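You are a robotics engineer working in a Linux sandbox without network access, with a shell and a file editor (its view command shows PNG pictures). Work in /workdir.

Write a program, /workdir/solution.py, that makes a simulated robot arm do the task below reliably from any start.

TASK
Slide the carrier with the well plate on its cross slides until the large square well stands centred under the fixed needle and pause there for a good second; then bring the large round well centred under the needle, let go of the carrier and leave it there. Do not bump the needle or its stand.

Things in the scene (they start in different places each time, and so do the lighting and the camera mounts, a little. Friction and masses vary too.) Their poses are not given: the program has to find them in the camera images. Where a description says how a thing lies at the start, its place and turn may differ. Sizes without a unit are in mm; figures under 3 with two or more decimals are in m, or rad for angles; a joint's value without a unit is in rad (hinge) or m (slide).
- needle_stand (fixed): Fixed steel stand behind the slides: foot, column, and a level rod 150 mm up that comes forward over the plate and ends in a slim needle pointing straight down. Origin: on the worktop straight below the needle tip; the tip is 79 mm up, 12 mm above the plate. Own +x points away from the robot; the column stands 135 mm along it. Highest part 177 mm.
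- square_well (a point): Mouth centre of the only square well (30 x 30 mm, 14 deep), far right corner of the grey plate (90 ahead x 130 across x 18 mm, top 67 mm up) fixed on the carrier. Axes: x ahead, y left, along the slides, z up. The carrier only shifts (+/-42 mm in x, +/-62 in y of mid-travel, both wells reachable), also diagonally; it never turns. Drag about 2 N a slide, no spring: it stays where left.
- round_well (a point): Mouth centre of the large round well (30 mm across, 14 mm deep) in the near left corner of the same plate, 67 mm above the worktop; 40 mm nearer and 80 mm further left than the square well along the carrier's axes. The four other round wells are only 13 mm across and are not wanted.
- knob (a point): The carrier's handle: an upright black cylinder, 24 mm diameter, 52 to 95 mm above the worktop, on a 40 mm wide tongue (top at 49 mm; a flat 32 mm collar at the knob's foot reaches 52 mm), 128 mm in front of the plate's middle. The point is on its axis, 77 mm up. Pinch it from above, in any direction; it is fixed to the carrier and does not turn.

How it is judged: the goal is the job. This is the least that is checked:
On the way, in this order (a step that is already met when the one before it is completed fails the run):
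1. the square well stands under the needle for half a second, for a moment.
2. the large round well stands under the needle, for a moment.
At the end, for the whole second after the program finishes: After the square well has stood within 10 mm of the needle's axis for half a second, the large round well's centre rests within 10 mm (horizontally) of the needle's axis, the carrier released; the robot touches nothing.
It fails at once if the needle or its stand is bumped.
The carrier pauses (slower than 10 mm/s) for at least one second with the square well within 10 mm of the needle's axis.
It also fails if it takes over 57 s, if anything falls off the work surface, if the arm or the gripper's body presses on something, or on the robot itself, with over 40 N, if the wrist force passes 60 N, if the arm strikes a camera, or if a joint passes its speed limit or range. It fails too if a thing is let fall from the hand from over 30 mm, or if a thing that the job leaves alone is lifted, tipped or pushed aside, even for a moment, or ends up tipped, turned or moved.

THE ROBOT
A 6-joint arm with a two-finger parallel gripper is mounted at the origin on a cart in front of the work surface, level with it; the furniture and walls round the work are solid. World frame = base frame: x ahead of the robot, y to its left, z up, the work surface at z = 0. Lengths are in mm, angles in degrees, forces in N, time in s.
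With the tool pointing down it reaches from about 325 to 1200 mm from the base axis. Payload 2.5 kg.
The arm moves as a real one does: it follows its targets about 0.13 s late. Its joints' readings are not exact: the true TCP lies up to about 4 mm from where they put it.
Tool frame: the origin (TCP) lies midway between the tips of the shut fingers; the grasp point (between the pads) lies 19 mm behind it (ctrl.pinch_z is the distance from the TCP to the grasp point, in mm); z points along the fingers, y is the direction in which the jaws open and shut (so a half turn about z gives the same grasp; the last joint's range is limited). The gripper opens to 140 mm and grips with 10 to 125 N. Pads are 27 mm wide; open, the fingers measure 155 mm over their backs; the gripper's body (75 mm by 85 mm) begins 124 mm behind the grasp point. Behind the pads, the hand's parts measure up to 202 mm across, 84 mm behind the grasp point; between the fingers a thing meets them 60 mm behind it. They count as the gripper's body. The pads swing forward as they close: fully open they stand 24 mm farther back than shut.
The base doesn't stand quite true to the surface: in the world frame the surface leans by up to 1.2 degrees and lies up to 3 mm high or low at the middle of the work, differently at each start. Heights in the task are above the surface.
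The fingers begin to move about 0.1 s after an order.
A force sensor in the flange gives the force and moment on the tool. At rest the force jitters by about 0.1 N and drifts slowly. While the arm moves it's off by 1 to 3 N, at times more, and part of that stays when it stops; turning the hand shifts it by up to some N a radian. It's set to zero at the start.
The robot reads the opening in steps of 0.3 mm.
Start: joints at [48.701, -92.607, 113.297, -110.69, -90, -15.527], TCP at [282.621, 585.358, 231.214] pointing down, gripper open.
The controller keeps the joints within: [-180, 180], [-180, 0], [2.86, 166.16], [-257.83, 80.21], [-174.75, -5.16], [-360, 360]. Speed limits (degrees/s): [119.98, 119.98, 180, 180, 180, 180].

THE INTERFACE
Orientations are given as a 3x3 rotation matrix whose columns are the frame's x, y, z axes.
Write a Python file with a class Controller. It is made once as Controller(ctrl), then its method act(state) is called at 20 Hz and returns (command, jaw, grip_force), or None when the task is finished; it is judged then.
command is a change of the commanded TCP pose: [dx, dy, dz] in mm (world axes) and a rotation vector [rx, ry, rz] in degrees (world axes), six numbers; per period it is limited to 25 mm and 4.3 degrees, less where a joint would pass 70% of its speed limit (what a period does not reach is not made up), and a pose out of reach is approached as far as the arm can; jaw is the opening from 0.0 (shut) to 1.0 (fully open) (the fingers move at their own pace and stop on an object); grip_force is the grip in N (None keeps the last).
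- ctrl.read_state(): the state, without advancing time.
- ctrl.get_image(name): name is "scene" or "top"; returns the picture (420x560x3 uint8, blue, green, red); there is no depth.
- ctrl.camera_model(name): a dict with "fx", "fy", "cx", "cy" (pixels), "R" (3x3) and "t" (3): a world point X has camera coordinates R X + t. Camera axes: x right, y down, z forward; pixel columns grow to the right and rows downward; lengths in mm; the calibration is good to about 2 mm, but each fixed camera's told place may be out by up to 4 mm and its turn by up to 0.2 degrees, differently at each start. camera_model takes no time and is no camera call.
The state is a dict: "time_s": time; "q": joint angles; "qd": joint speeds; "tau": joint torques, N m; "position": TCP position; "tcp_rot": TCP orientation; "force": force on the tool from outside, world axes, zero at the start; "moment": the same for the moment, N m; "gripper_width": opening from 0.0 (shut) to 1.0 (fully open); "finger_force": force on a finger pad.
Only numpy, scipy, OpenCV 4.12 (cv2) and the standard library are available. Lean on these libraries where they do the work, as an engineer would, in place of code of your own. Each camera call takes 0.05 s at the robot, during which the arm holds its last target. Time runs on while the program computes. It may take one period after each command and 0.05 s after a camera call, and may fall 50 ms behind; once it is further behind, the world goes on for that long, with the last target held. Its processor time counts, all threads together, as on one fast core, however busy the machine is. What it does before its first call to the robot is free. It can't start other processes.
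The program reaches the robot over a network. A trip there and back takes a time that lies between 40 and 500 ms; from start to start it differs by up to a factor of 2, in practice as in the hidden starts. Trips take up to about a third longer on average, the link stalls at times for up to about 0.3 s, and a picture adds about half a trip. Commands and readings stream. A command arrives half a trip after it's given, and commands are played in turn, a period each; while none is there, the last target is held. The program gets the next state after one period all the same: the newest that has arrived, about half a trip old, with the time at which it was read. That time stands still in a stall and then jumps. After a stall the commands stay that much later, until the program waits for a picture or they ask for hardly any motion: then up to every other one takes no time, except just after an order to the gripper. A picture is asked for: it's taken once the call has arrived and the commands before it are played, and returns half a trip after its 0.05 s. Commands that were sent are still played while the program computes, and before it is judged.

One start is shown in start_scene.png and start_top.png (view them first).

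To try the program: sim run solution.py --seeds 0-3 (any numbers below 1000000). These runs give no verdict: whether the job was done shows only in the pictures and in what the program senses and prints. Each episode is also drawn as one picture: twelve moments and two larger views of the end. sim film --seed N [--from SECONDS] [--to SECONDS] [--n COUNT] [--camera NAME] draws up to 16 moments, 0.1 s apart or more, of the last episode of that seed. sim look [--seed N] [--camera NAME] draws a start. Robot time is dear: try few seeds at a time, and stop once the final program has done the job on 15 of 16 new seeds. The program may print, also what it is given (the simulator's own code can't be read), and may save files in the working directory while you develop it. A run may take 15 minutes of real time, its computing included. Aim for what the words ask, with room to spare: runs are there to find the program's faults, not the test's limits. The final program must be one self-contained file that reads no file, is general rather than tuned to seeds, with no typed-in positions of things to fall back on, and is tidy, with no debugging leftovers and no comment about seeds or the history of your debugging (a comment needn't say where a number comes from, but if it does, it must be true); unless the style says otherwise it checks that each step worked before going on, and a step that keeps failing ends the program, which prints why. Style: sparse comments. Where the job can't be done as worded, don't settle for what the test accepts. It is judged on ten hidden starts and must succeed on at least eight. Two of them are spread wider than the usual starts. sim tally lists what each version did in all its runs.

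View /workdir/start_scene.png

View /workdir/start_top.png

```bash
cd /workdir; ls -la; sim --help; sim run --help; sim look --help; sim film --help; nproc
```

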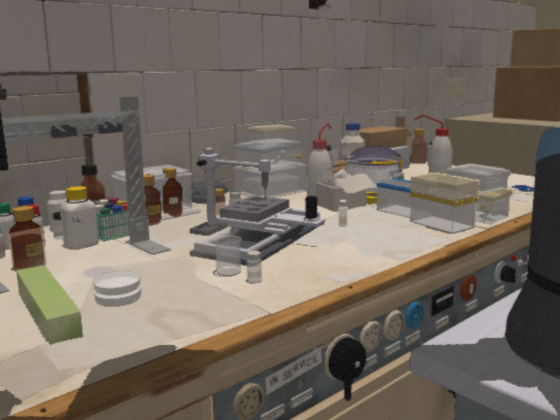

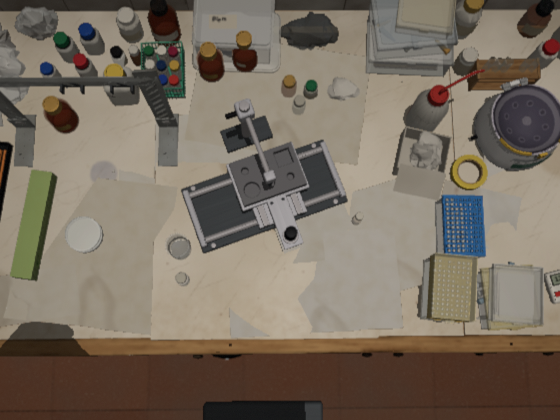

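```text
total 640
drwxr-xr-x  3 agent agent   4096 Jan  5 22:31 .
drwxr-xr-x 23 root  root    4096 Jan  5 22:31 ..
drwxr-xr-x  2 agent agent   4096 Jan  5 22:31 pics
-rw-r--r--  1 agent agent 357428 Jan  1  1970 start_scene.png
-rw-r--r--  1 agent agent 278595 Jan  1  1970 start_top.png
usage: sim [-h] {run,look,film,tally} ...

positional arguments:
  {run,look,film,tally}

options:
  -h, --help            show this help message and exit
usage: sim run [-h] [--seeds SEEDS] [--film] program

positional arguments:
  program

options:
  -h, --help     show this help message and exit
  --seeds SEEDS
  --film
usage: sim look [-h] [--seed SEED] [--camera CAMERA]

options:
  -h, --help       show this help message and exit
  --seed SEED
  --camera CAMERA
usage: sim film [-h] [--seed SEED] [--from START] [--to STOP] [--n N]
                [--camera CAMERA]

options:
  -h, --help       show this help message and exit
  --seed SEED
  --from START
  --to STOP
  --n N
  --camera CAMERA
4
```

```bash
cd /workdir; mkdir -p data; cat > grab.py <<'E'
import numpy as np, cv2, pickle, glob
class Controller:
    def __init__(s, ctrl): s.c=ctrl
    def act(s, st):
        c=s.c
        d={n:(c.get_image(n),c.camera_model(n)) for n in('top','scene')}
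        d['top2']=c.get_image('top')
        d['st']=st
        k=len(glob.glob('/workdir/data/g*.pkl'))
        pickle.dump(d,open('/workdir/data/g%08d.pkl'%int(abs(d['top'][1]['t'][0])*1e5),'wb'))
        print(st, d['top'][1], d['scene'][1], c.pinch_z, c.read_state()['time_s'])
        return None
E
time sim run grab.py --seeds 0-1; time sim look --seed 2 --camera top; ls data pics; sim tally
```

```text
seed 0: ran (1.92 s)
  peaks (forces smoothed over 0.04 s; joint_speed as a share of its limit): {'wrist_N': 0.03, 'joint_speed': 0.0}
  printed:
    {'time_s': 0.0, 'q': array([  48.70015997,  -92.60785526,  113.29908115, -110.68924135,
            -90.00022546,  -15.53041719]), 'qd': array([ 0.06374555, -0.04628295, -0.16347849, -0.03217736, -0.14652223,
            0.00776195]), 'tau': array([-4.37022641e-02, -4.08782551e+01, -4.44774880e+01, -4.24435513e+00,
           -2.62493448e-02,  5.61504920e-03]), 'position': array([282.61574163, 585.33094591, 231.19264792]), 'tcp_rot': array([[ 4.34750562e-01,  9.00550914e-01, -1.99040457e-05],
           [ 9.00550913e-01, -4.34750562e-01, -2.86185090e-05],
           [-3.44257195e-05, -5.48269362e-06, -9.99999999e-01]]), 'force': array([0., 0., 0.]), 'moment': array([-5.10163017e-05, -7.17815664e-04,  4.34214160e-04]), 'finger_force': 0.0, 'gripper_width': 0.999} {'fx': 693.9539256477831, 'fy': 693.9539256477831, 'cx': 272.36787474693017, 'cy': 217.0349936779104, 'R': array([[ 0.00402012, -0.99995453, -0.00864771],
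           [-0.98513953, -0.00247535, -0.1717381 ],
           [ 0.17170888,  0.00920961, -0.98510469]]), 't': array([  -1.82885007,  566.74068084, 1294.20053809])} {'fx': 564.5279299849951, 'fy': 564.5279299849951, 'cx': 284.0549769164107, 'cy': 198.2926026756653, 'R': array([[-0.69882552, -0.71449546, -0.03375107],
           [-0.15550978,  0.19781697, -0.96782496],
           [ 0.69818307, -0.67109216, -0.24935058]]), 't': array([350.43890424, 158.95887478, 699.06647222])} 18.8 0.575
seed 1: ran (2.05 s)
  peaks (forces smoothed over 0.04 s; joint_speed as a share of its limit): {'wrist_N': 0.03, 'joint_speed': 0.0}
  printed:
    {'time_s': 0.0, 'q': array([  48.70167624,  -92.60646353,  113.29693749, -110.69073788,
            -89.99980939,  -15.52639574]), 'qd': array([-0.01431398,  0.02682714, -0.0608677 , -0.05559765,  0.22181881,
            0.12049134]), 'tau': array([-8.76931099e-01, -3.93061704e+01, -4.48205101e+01, -4.28906984e+00,
           -2.03168491e-02,  1.31541387e-02]), 'position': array([282.61918417, 585.36394233, 231.20504441]), 'tcp_rot': array([[ 4.34789937e-01,  9.00531904e-01,  5.40739583e-07],
           [ 9.00531904e-01, -4.34789937e-01,  5.65616669e-06],
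           [ 5.32866669e-06, -1.97229112e-06, -1.00000000e+00]]), 'force': array([0., 0., 0.]), 'moment': array([0.00831989, 0.00554627, 0.00313503]), 'finger_force': 0.0, 'gripper_width': 0.999} {'fx': 693.9539256477831, 'fy': 693.9539256477831, 'cx': 272.36787474693017, 'cy': 217.0349936779104, 'R': array([[-0.0190859 , -0.99979581,  0.00663785],
           [-0.99116893,  0.01804902, -0.13137115],
           [ 0.13122452, -0.00908656, -0.99131103]]), 't': array([  -9.22683741,  537.41287672, 1310.42046298])} {'fx': 564.5279299849951, 'fy': 564.5279299849951, 'cx': 284.0549769164107, 'cy': 198.2926026756653, 'R': array([[-0.67612019, -0.73674958,  0.00784555],
           [-0.19558413,  0.16920232, -0.96598003],
           [ 0.71035789, -0.65465307, -0.25849763]]), 't': array([386.74163326, 174.77213146, 694.46106855])} 18.8 0.6833
2 run
picture: /workdir/pics/look_1.png
data:
g00182885.pkl
g00922683.pkl

pics:
look_1.png
version 1, grab.py: 2 runs, on seeds 0-1; peak wrist force 0 N, highest fall 0 mm, largest shift of a thing to be left alone 0 mm
The program as it stands hasn't run.

real	0m5.349s
user	0m0.025s
sys	0m0.000s

real	0m2.041s
user	0m0.033s
sys	0m0.000s
```

```bash
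cd /workdir; for s in 3 4 5 6 7 8 9; do sim look --seed $s --camera top; sim look --seed $s --camera scene; done; sim look --seed 3; python3 -c "
import cv2,glob
for f in sorted(glob.glob('pics/*')): print(f,cv2.imread(f).shape)
import pickle,numpy as np
o=[]
for f in sorted(glob.glob('data/g*')):
    d=pickle.load(open(f,'rb'))
    a=d['top'][0][70:290,160:400]; b=d['scene'][0][110:290,160:380]
    o.append(np.hstack([cv2.resize(a,(785,720),interpolation=cv2.INTER_CUBIC),cv2.resize(b,None,fx=4,fy=4,interpolation=cv2.INTER_CUBIC)]))
    print(np.std(d['top'][0].astype(float)-d['top2']))
cv2.imwrite('v.png',np.vstack(o))
"
```

View /workdir/v.png

```text
picture: /workdir/pics/look_2.png
picture: /workdir/pics/look_3.png
picture: /workdir/pics/look_4.png
picture: /workdir/pics/look_5.png
picture: /workdir/pics/look_6.png
picture: /workdir/pics/look_7.png
picture: /workdir/pics/look_8.png
picture: /workdir/pics/look_9.png
picture: /workdir/pics/look_10.png
picture: /workdir/pics/look_11.png
picture: /workdir/pics/look_12.png
picture: /workdir/pics/look_13.png
picture: /workdir/pics/look_14.png
picture: /workdir/pics/look_15.png
picture: /workdir/pics/look_16.png
pics/look_1.png (420, 560, 3)
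pics/look_10.png (420, 560, 3)
pics/look_11.png (420, 560, 3)
pics/look_12.png (420, 560, 3)
pics/look_13.png (420, 560, 3)
pics/look_14.png (420, 560, 3)
pics/look_15.png (420, 560, 3)
pics/look_16.png (420, 560, 3)
pics/look_2.png (420, 560, 3)
pics/look_3.png (420, 560, 3)
pics/look_4.png (420, 560, 3)
pics/look_5.png (420, 560, 3)
pics/look_6.png (420, 560, 3)
pics/look_7.png (420, 560, 3)
pics/look_8.png (420, 560, 3)
pics/look_9.png (420, 560, 3)
0.7782689077409952
0.7743038688862508
```

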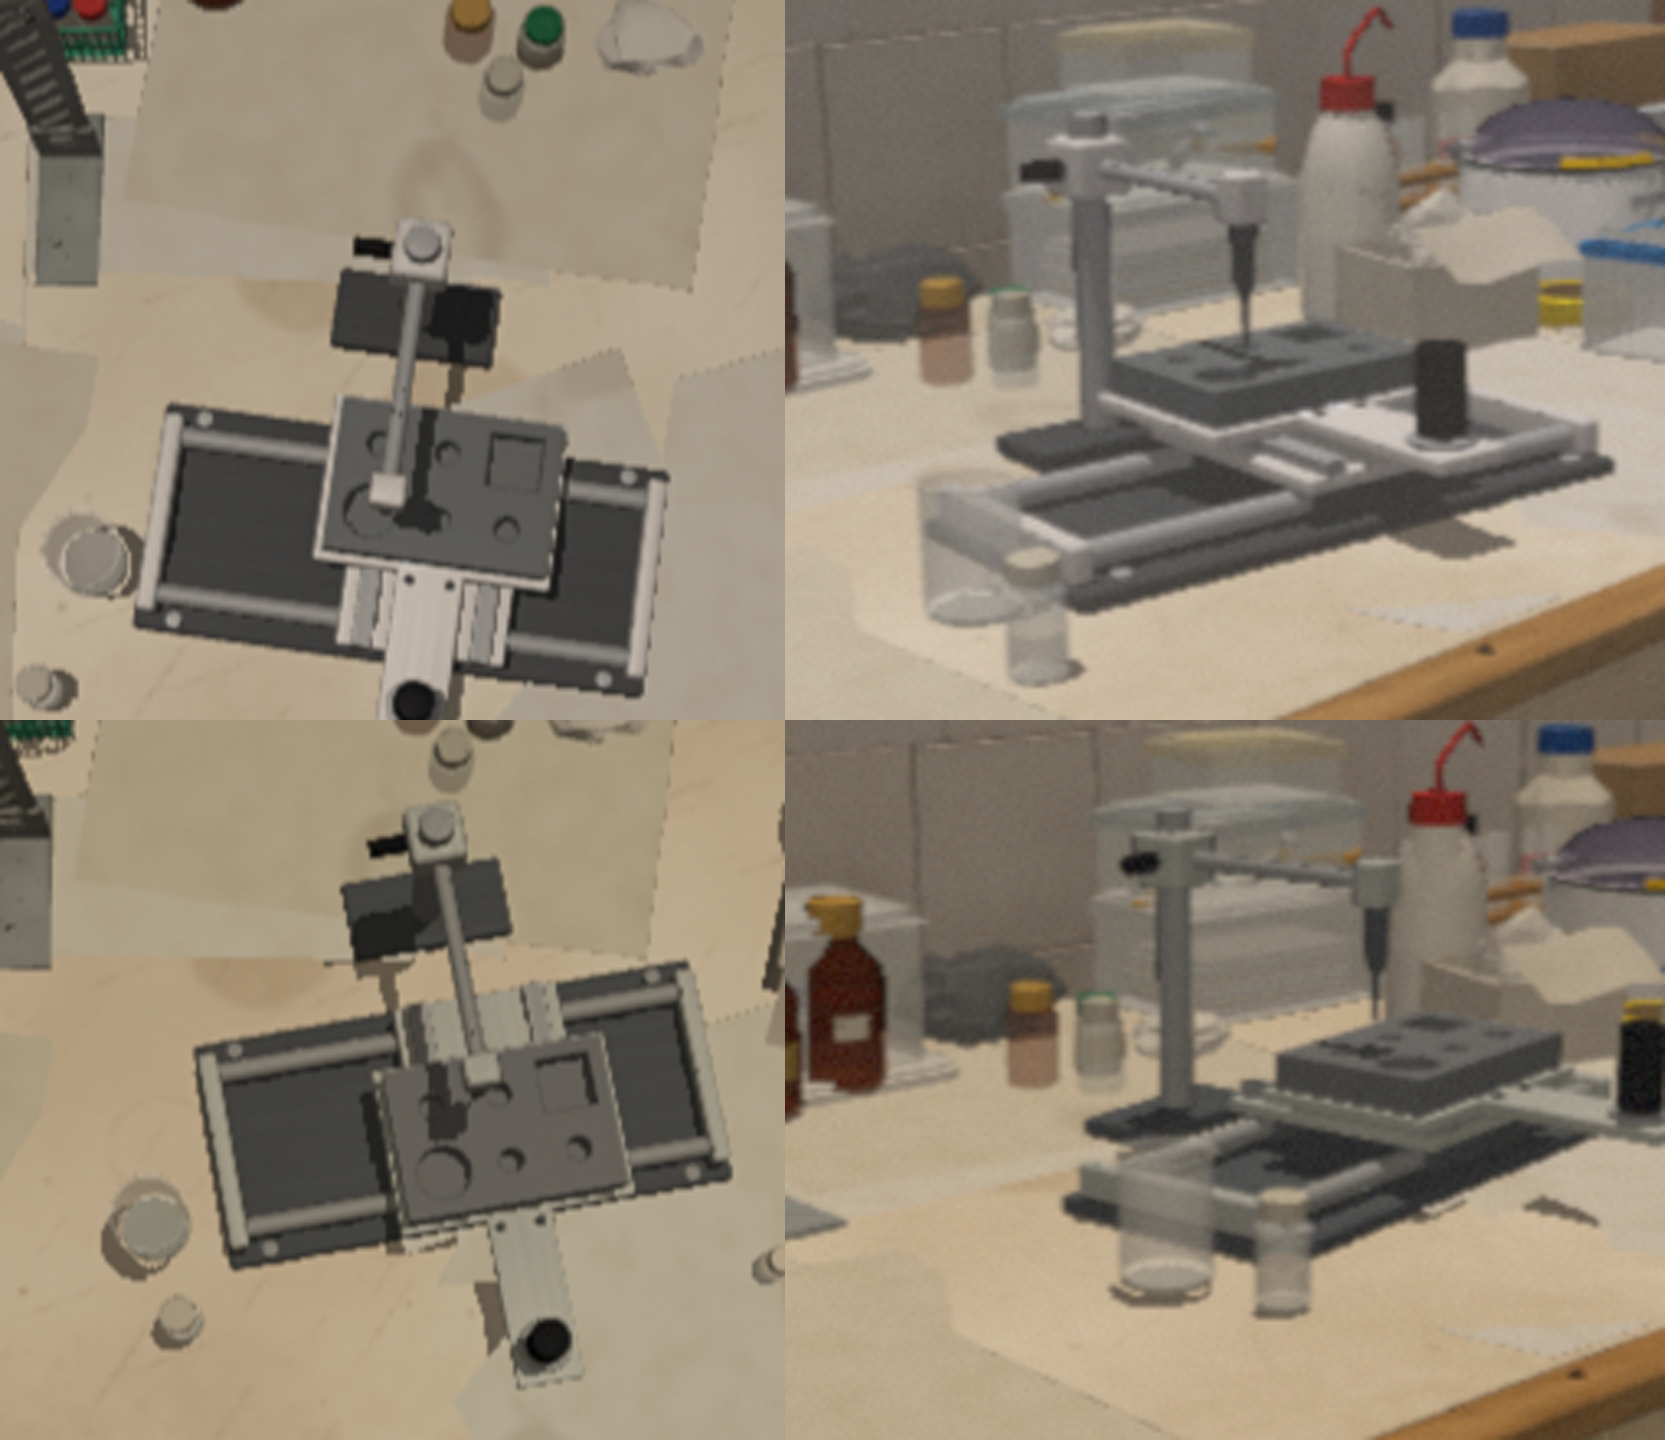

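```bash
cd /workdir; python3 -c "
import cv2,numpy as np
t=[cv2.imread('pics/look_%d.png'%i) for i in (1,2,4,6,8,10,12,14)]+[cv2.imread('start_top.png')]
cv2.imwrite('v.png',np.vstack([np.hstack(t[i:i+3]) for i in (0,3,6)]))
t=[cv2.imread('pics/look_%d.png'%i) for i in (3,5,7,9,11,13)]
cv2.imwrite('v2.png',np.vstack([np.hstack(t[i:i+3]) for i in (0,3)]))
"
```

View /workdir/v.png

View /workdir/v2.png

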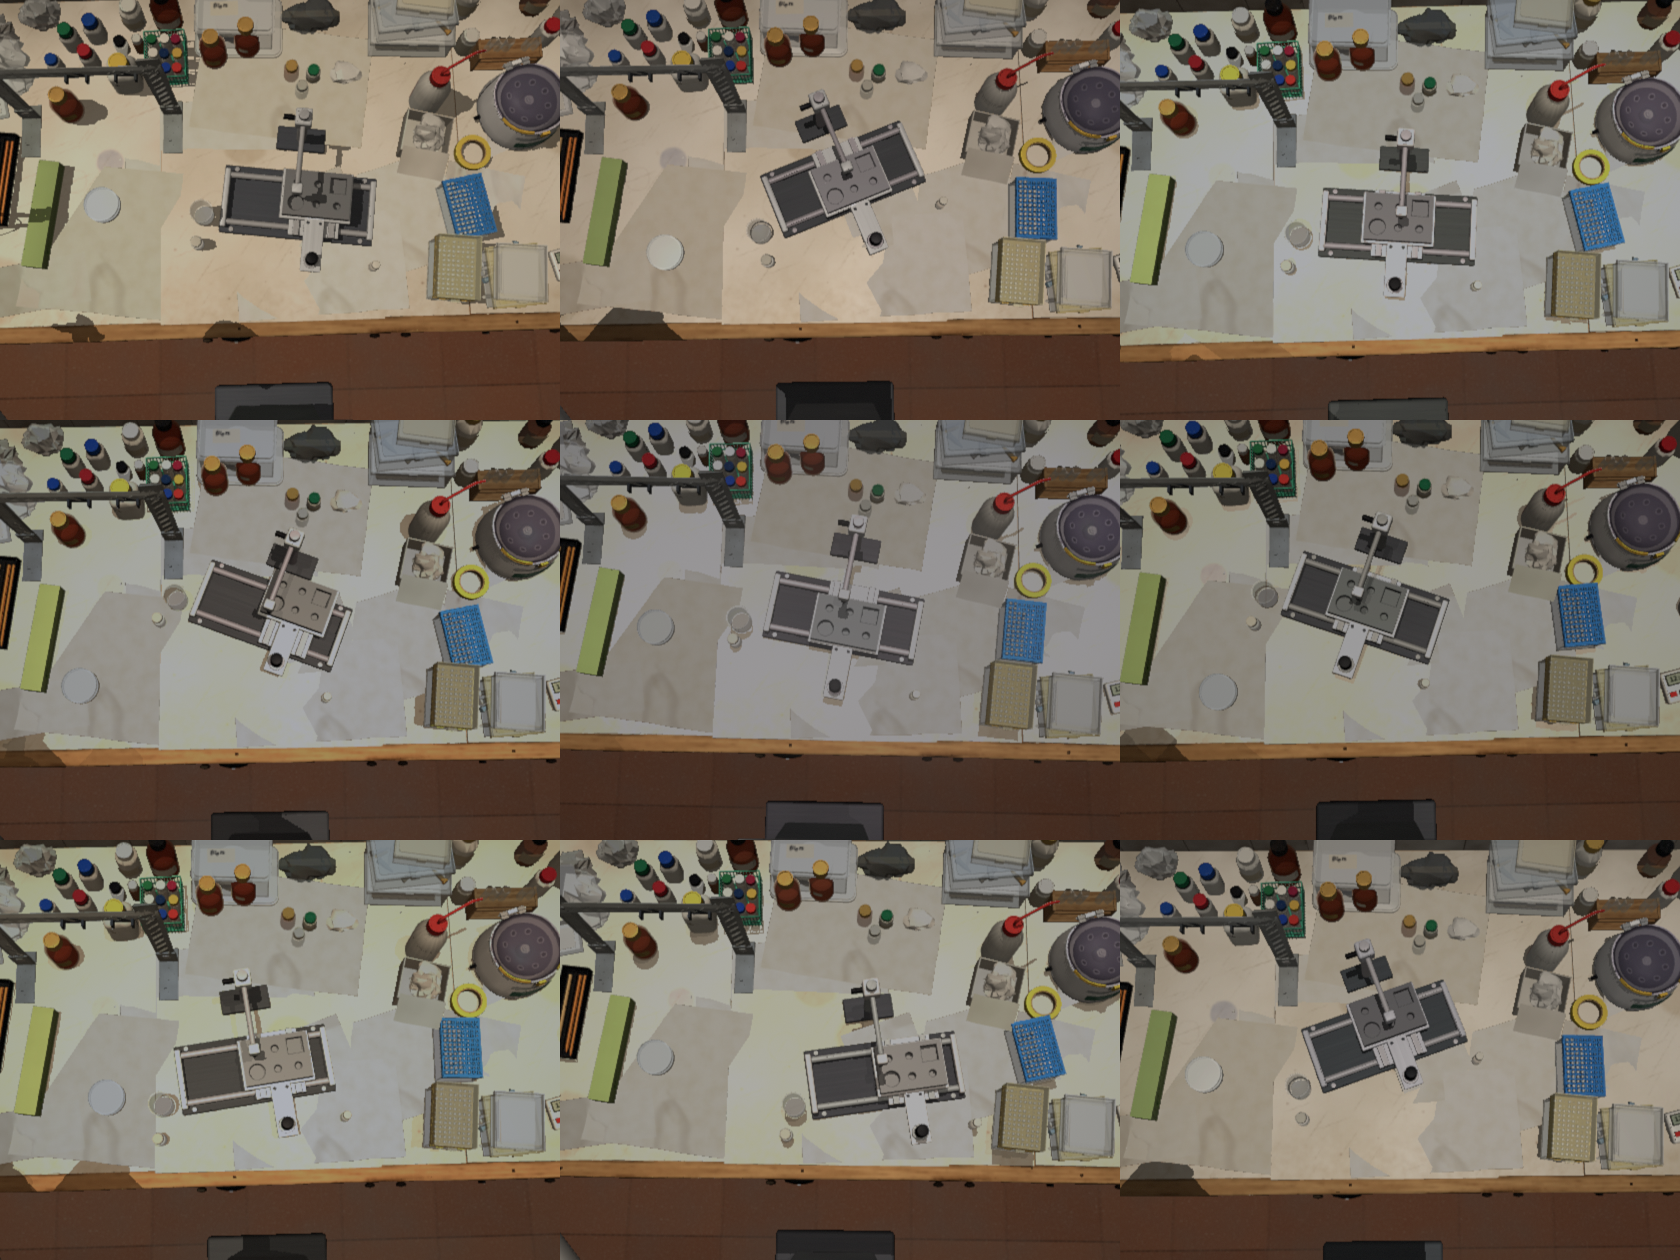

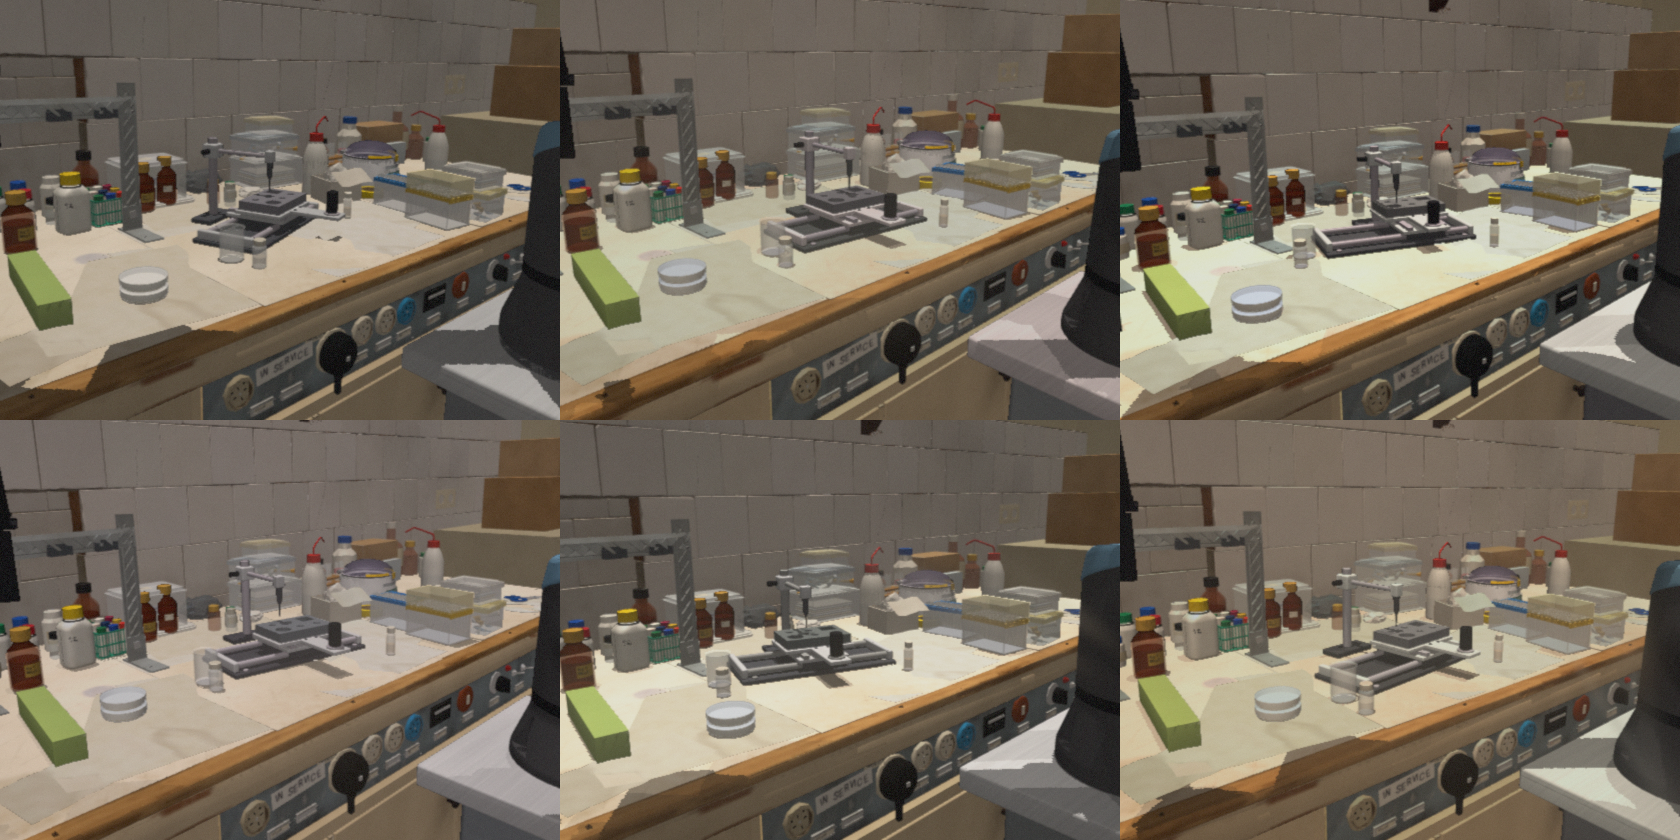

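```bash
cd /workdir; sed -i 's/print(st, .*/print(int(abs(d["top"][1]["t"][0])*1e5), c.read_state()["time_s"])/' grab.py; sim run grab.py --seeds 2-7 | grep -v peaks; ls -tr data
cat > rect.py <<'E'
import cv2,glob,pickle,os,numpy as np
def load(): return [pickle.load(open(f,'rb')) for f in sorted(glob.glob('data/g*'),key=os.path.getmtime)]
def proj(c,X):
    p=np.asarray(X,float)@c['R'].T+c['t']; return np.stack([c['fx']*p[...,0]/p[...,2]+c['cx'],c['fy']*p[...,1]/p[...,2]+c['cy']],-1)
def back(c,uv,z):
    o=-c['R'].T@c['t']; d=c['R'].T@np.array([(uv[0]-c['cx'])/c['fx'],(uv[1]-c['cy'])/c['fy'],1]); return o+d*(z-o[2])/d[2]
def rect(im,c,o,yaw,z,xr,yr,s):
    x=np.arange(xr[1],xr[0],-s);y=np.arange(yr[1],yr[0],-s)
    X,Y=np.meshgrid(x,y,indexing='ij');C,S=np.cos(yaw),np.sin(yaw)
    P=np.stack([o[0]+C*X-S*Y,o[1]+S*X+C*Y,0*X+z],-1);m=proj(c,P).astype(np.float32)
    return cv2.remap(im,m,None,cv2.INTER_CUBIC)
if __name__=='__main__':
    for d in load():
        print([(-d[n][1]['R'].T@d[n][1]['t']).round() for n in('top','scene')])
E
python3 rect.py
```

```text
seed 2: ran (2.11 s)
  printed:
    408533 0.7417
seed 3: ran (1.97 s)
  printed:
    357106 0.625
seed 4: ran (2.03 s)
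  printed:
    467564 0.675
seed 5: ran (2.04 s)
  printed:
    483377 0.6917
seed 6: ran (1.98 s)
  printed:
    3320588 0.625
seed 7: ran (1.94 s)
  printed:
    2703264 0.5833
6 run
g00922683.pkl
g00182885.pkl
g00357106.pkl
g00483377.pkl
g00408533.pkl
g00467564.pkl
g03320588.pkl
g02703264.pkl
[array([ 361.,   -7., 1370.]), array([-198.,  710.,  345.])]
[array([ 336.,  -12., 1372.]), array([-218.,  688.,  340.])]
[array([ 310.,  -24., 1382.]), array([-220.,  699.,  330.])]
[array([ 314.,  -33., 1392.]), array([-213.,  712.,  343.])]
[array([ 317.,  -34., 1392.]), array([-224.,  685.,  346.])]
[array([ 356.,   -5., 1369.]), array([-203.,  714.,  363.])]
[array([ 342.,  -34., 1398.]), array([-196.,  717.,  370.])]
[array([ 327.,  -21., 1362.]), array([-235.,  691.,  333.])]
```

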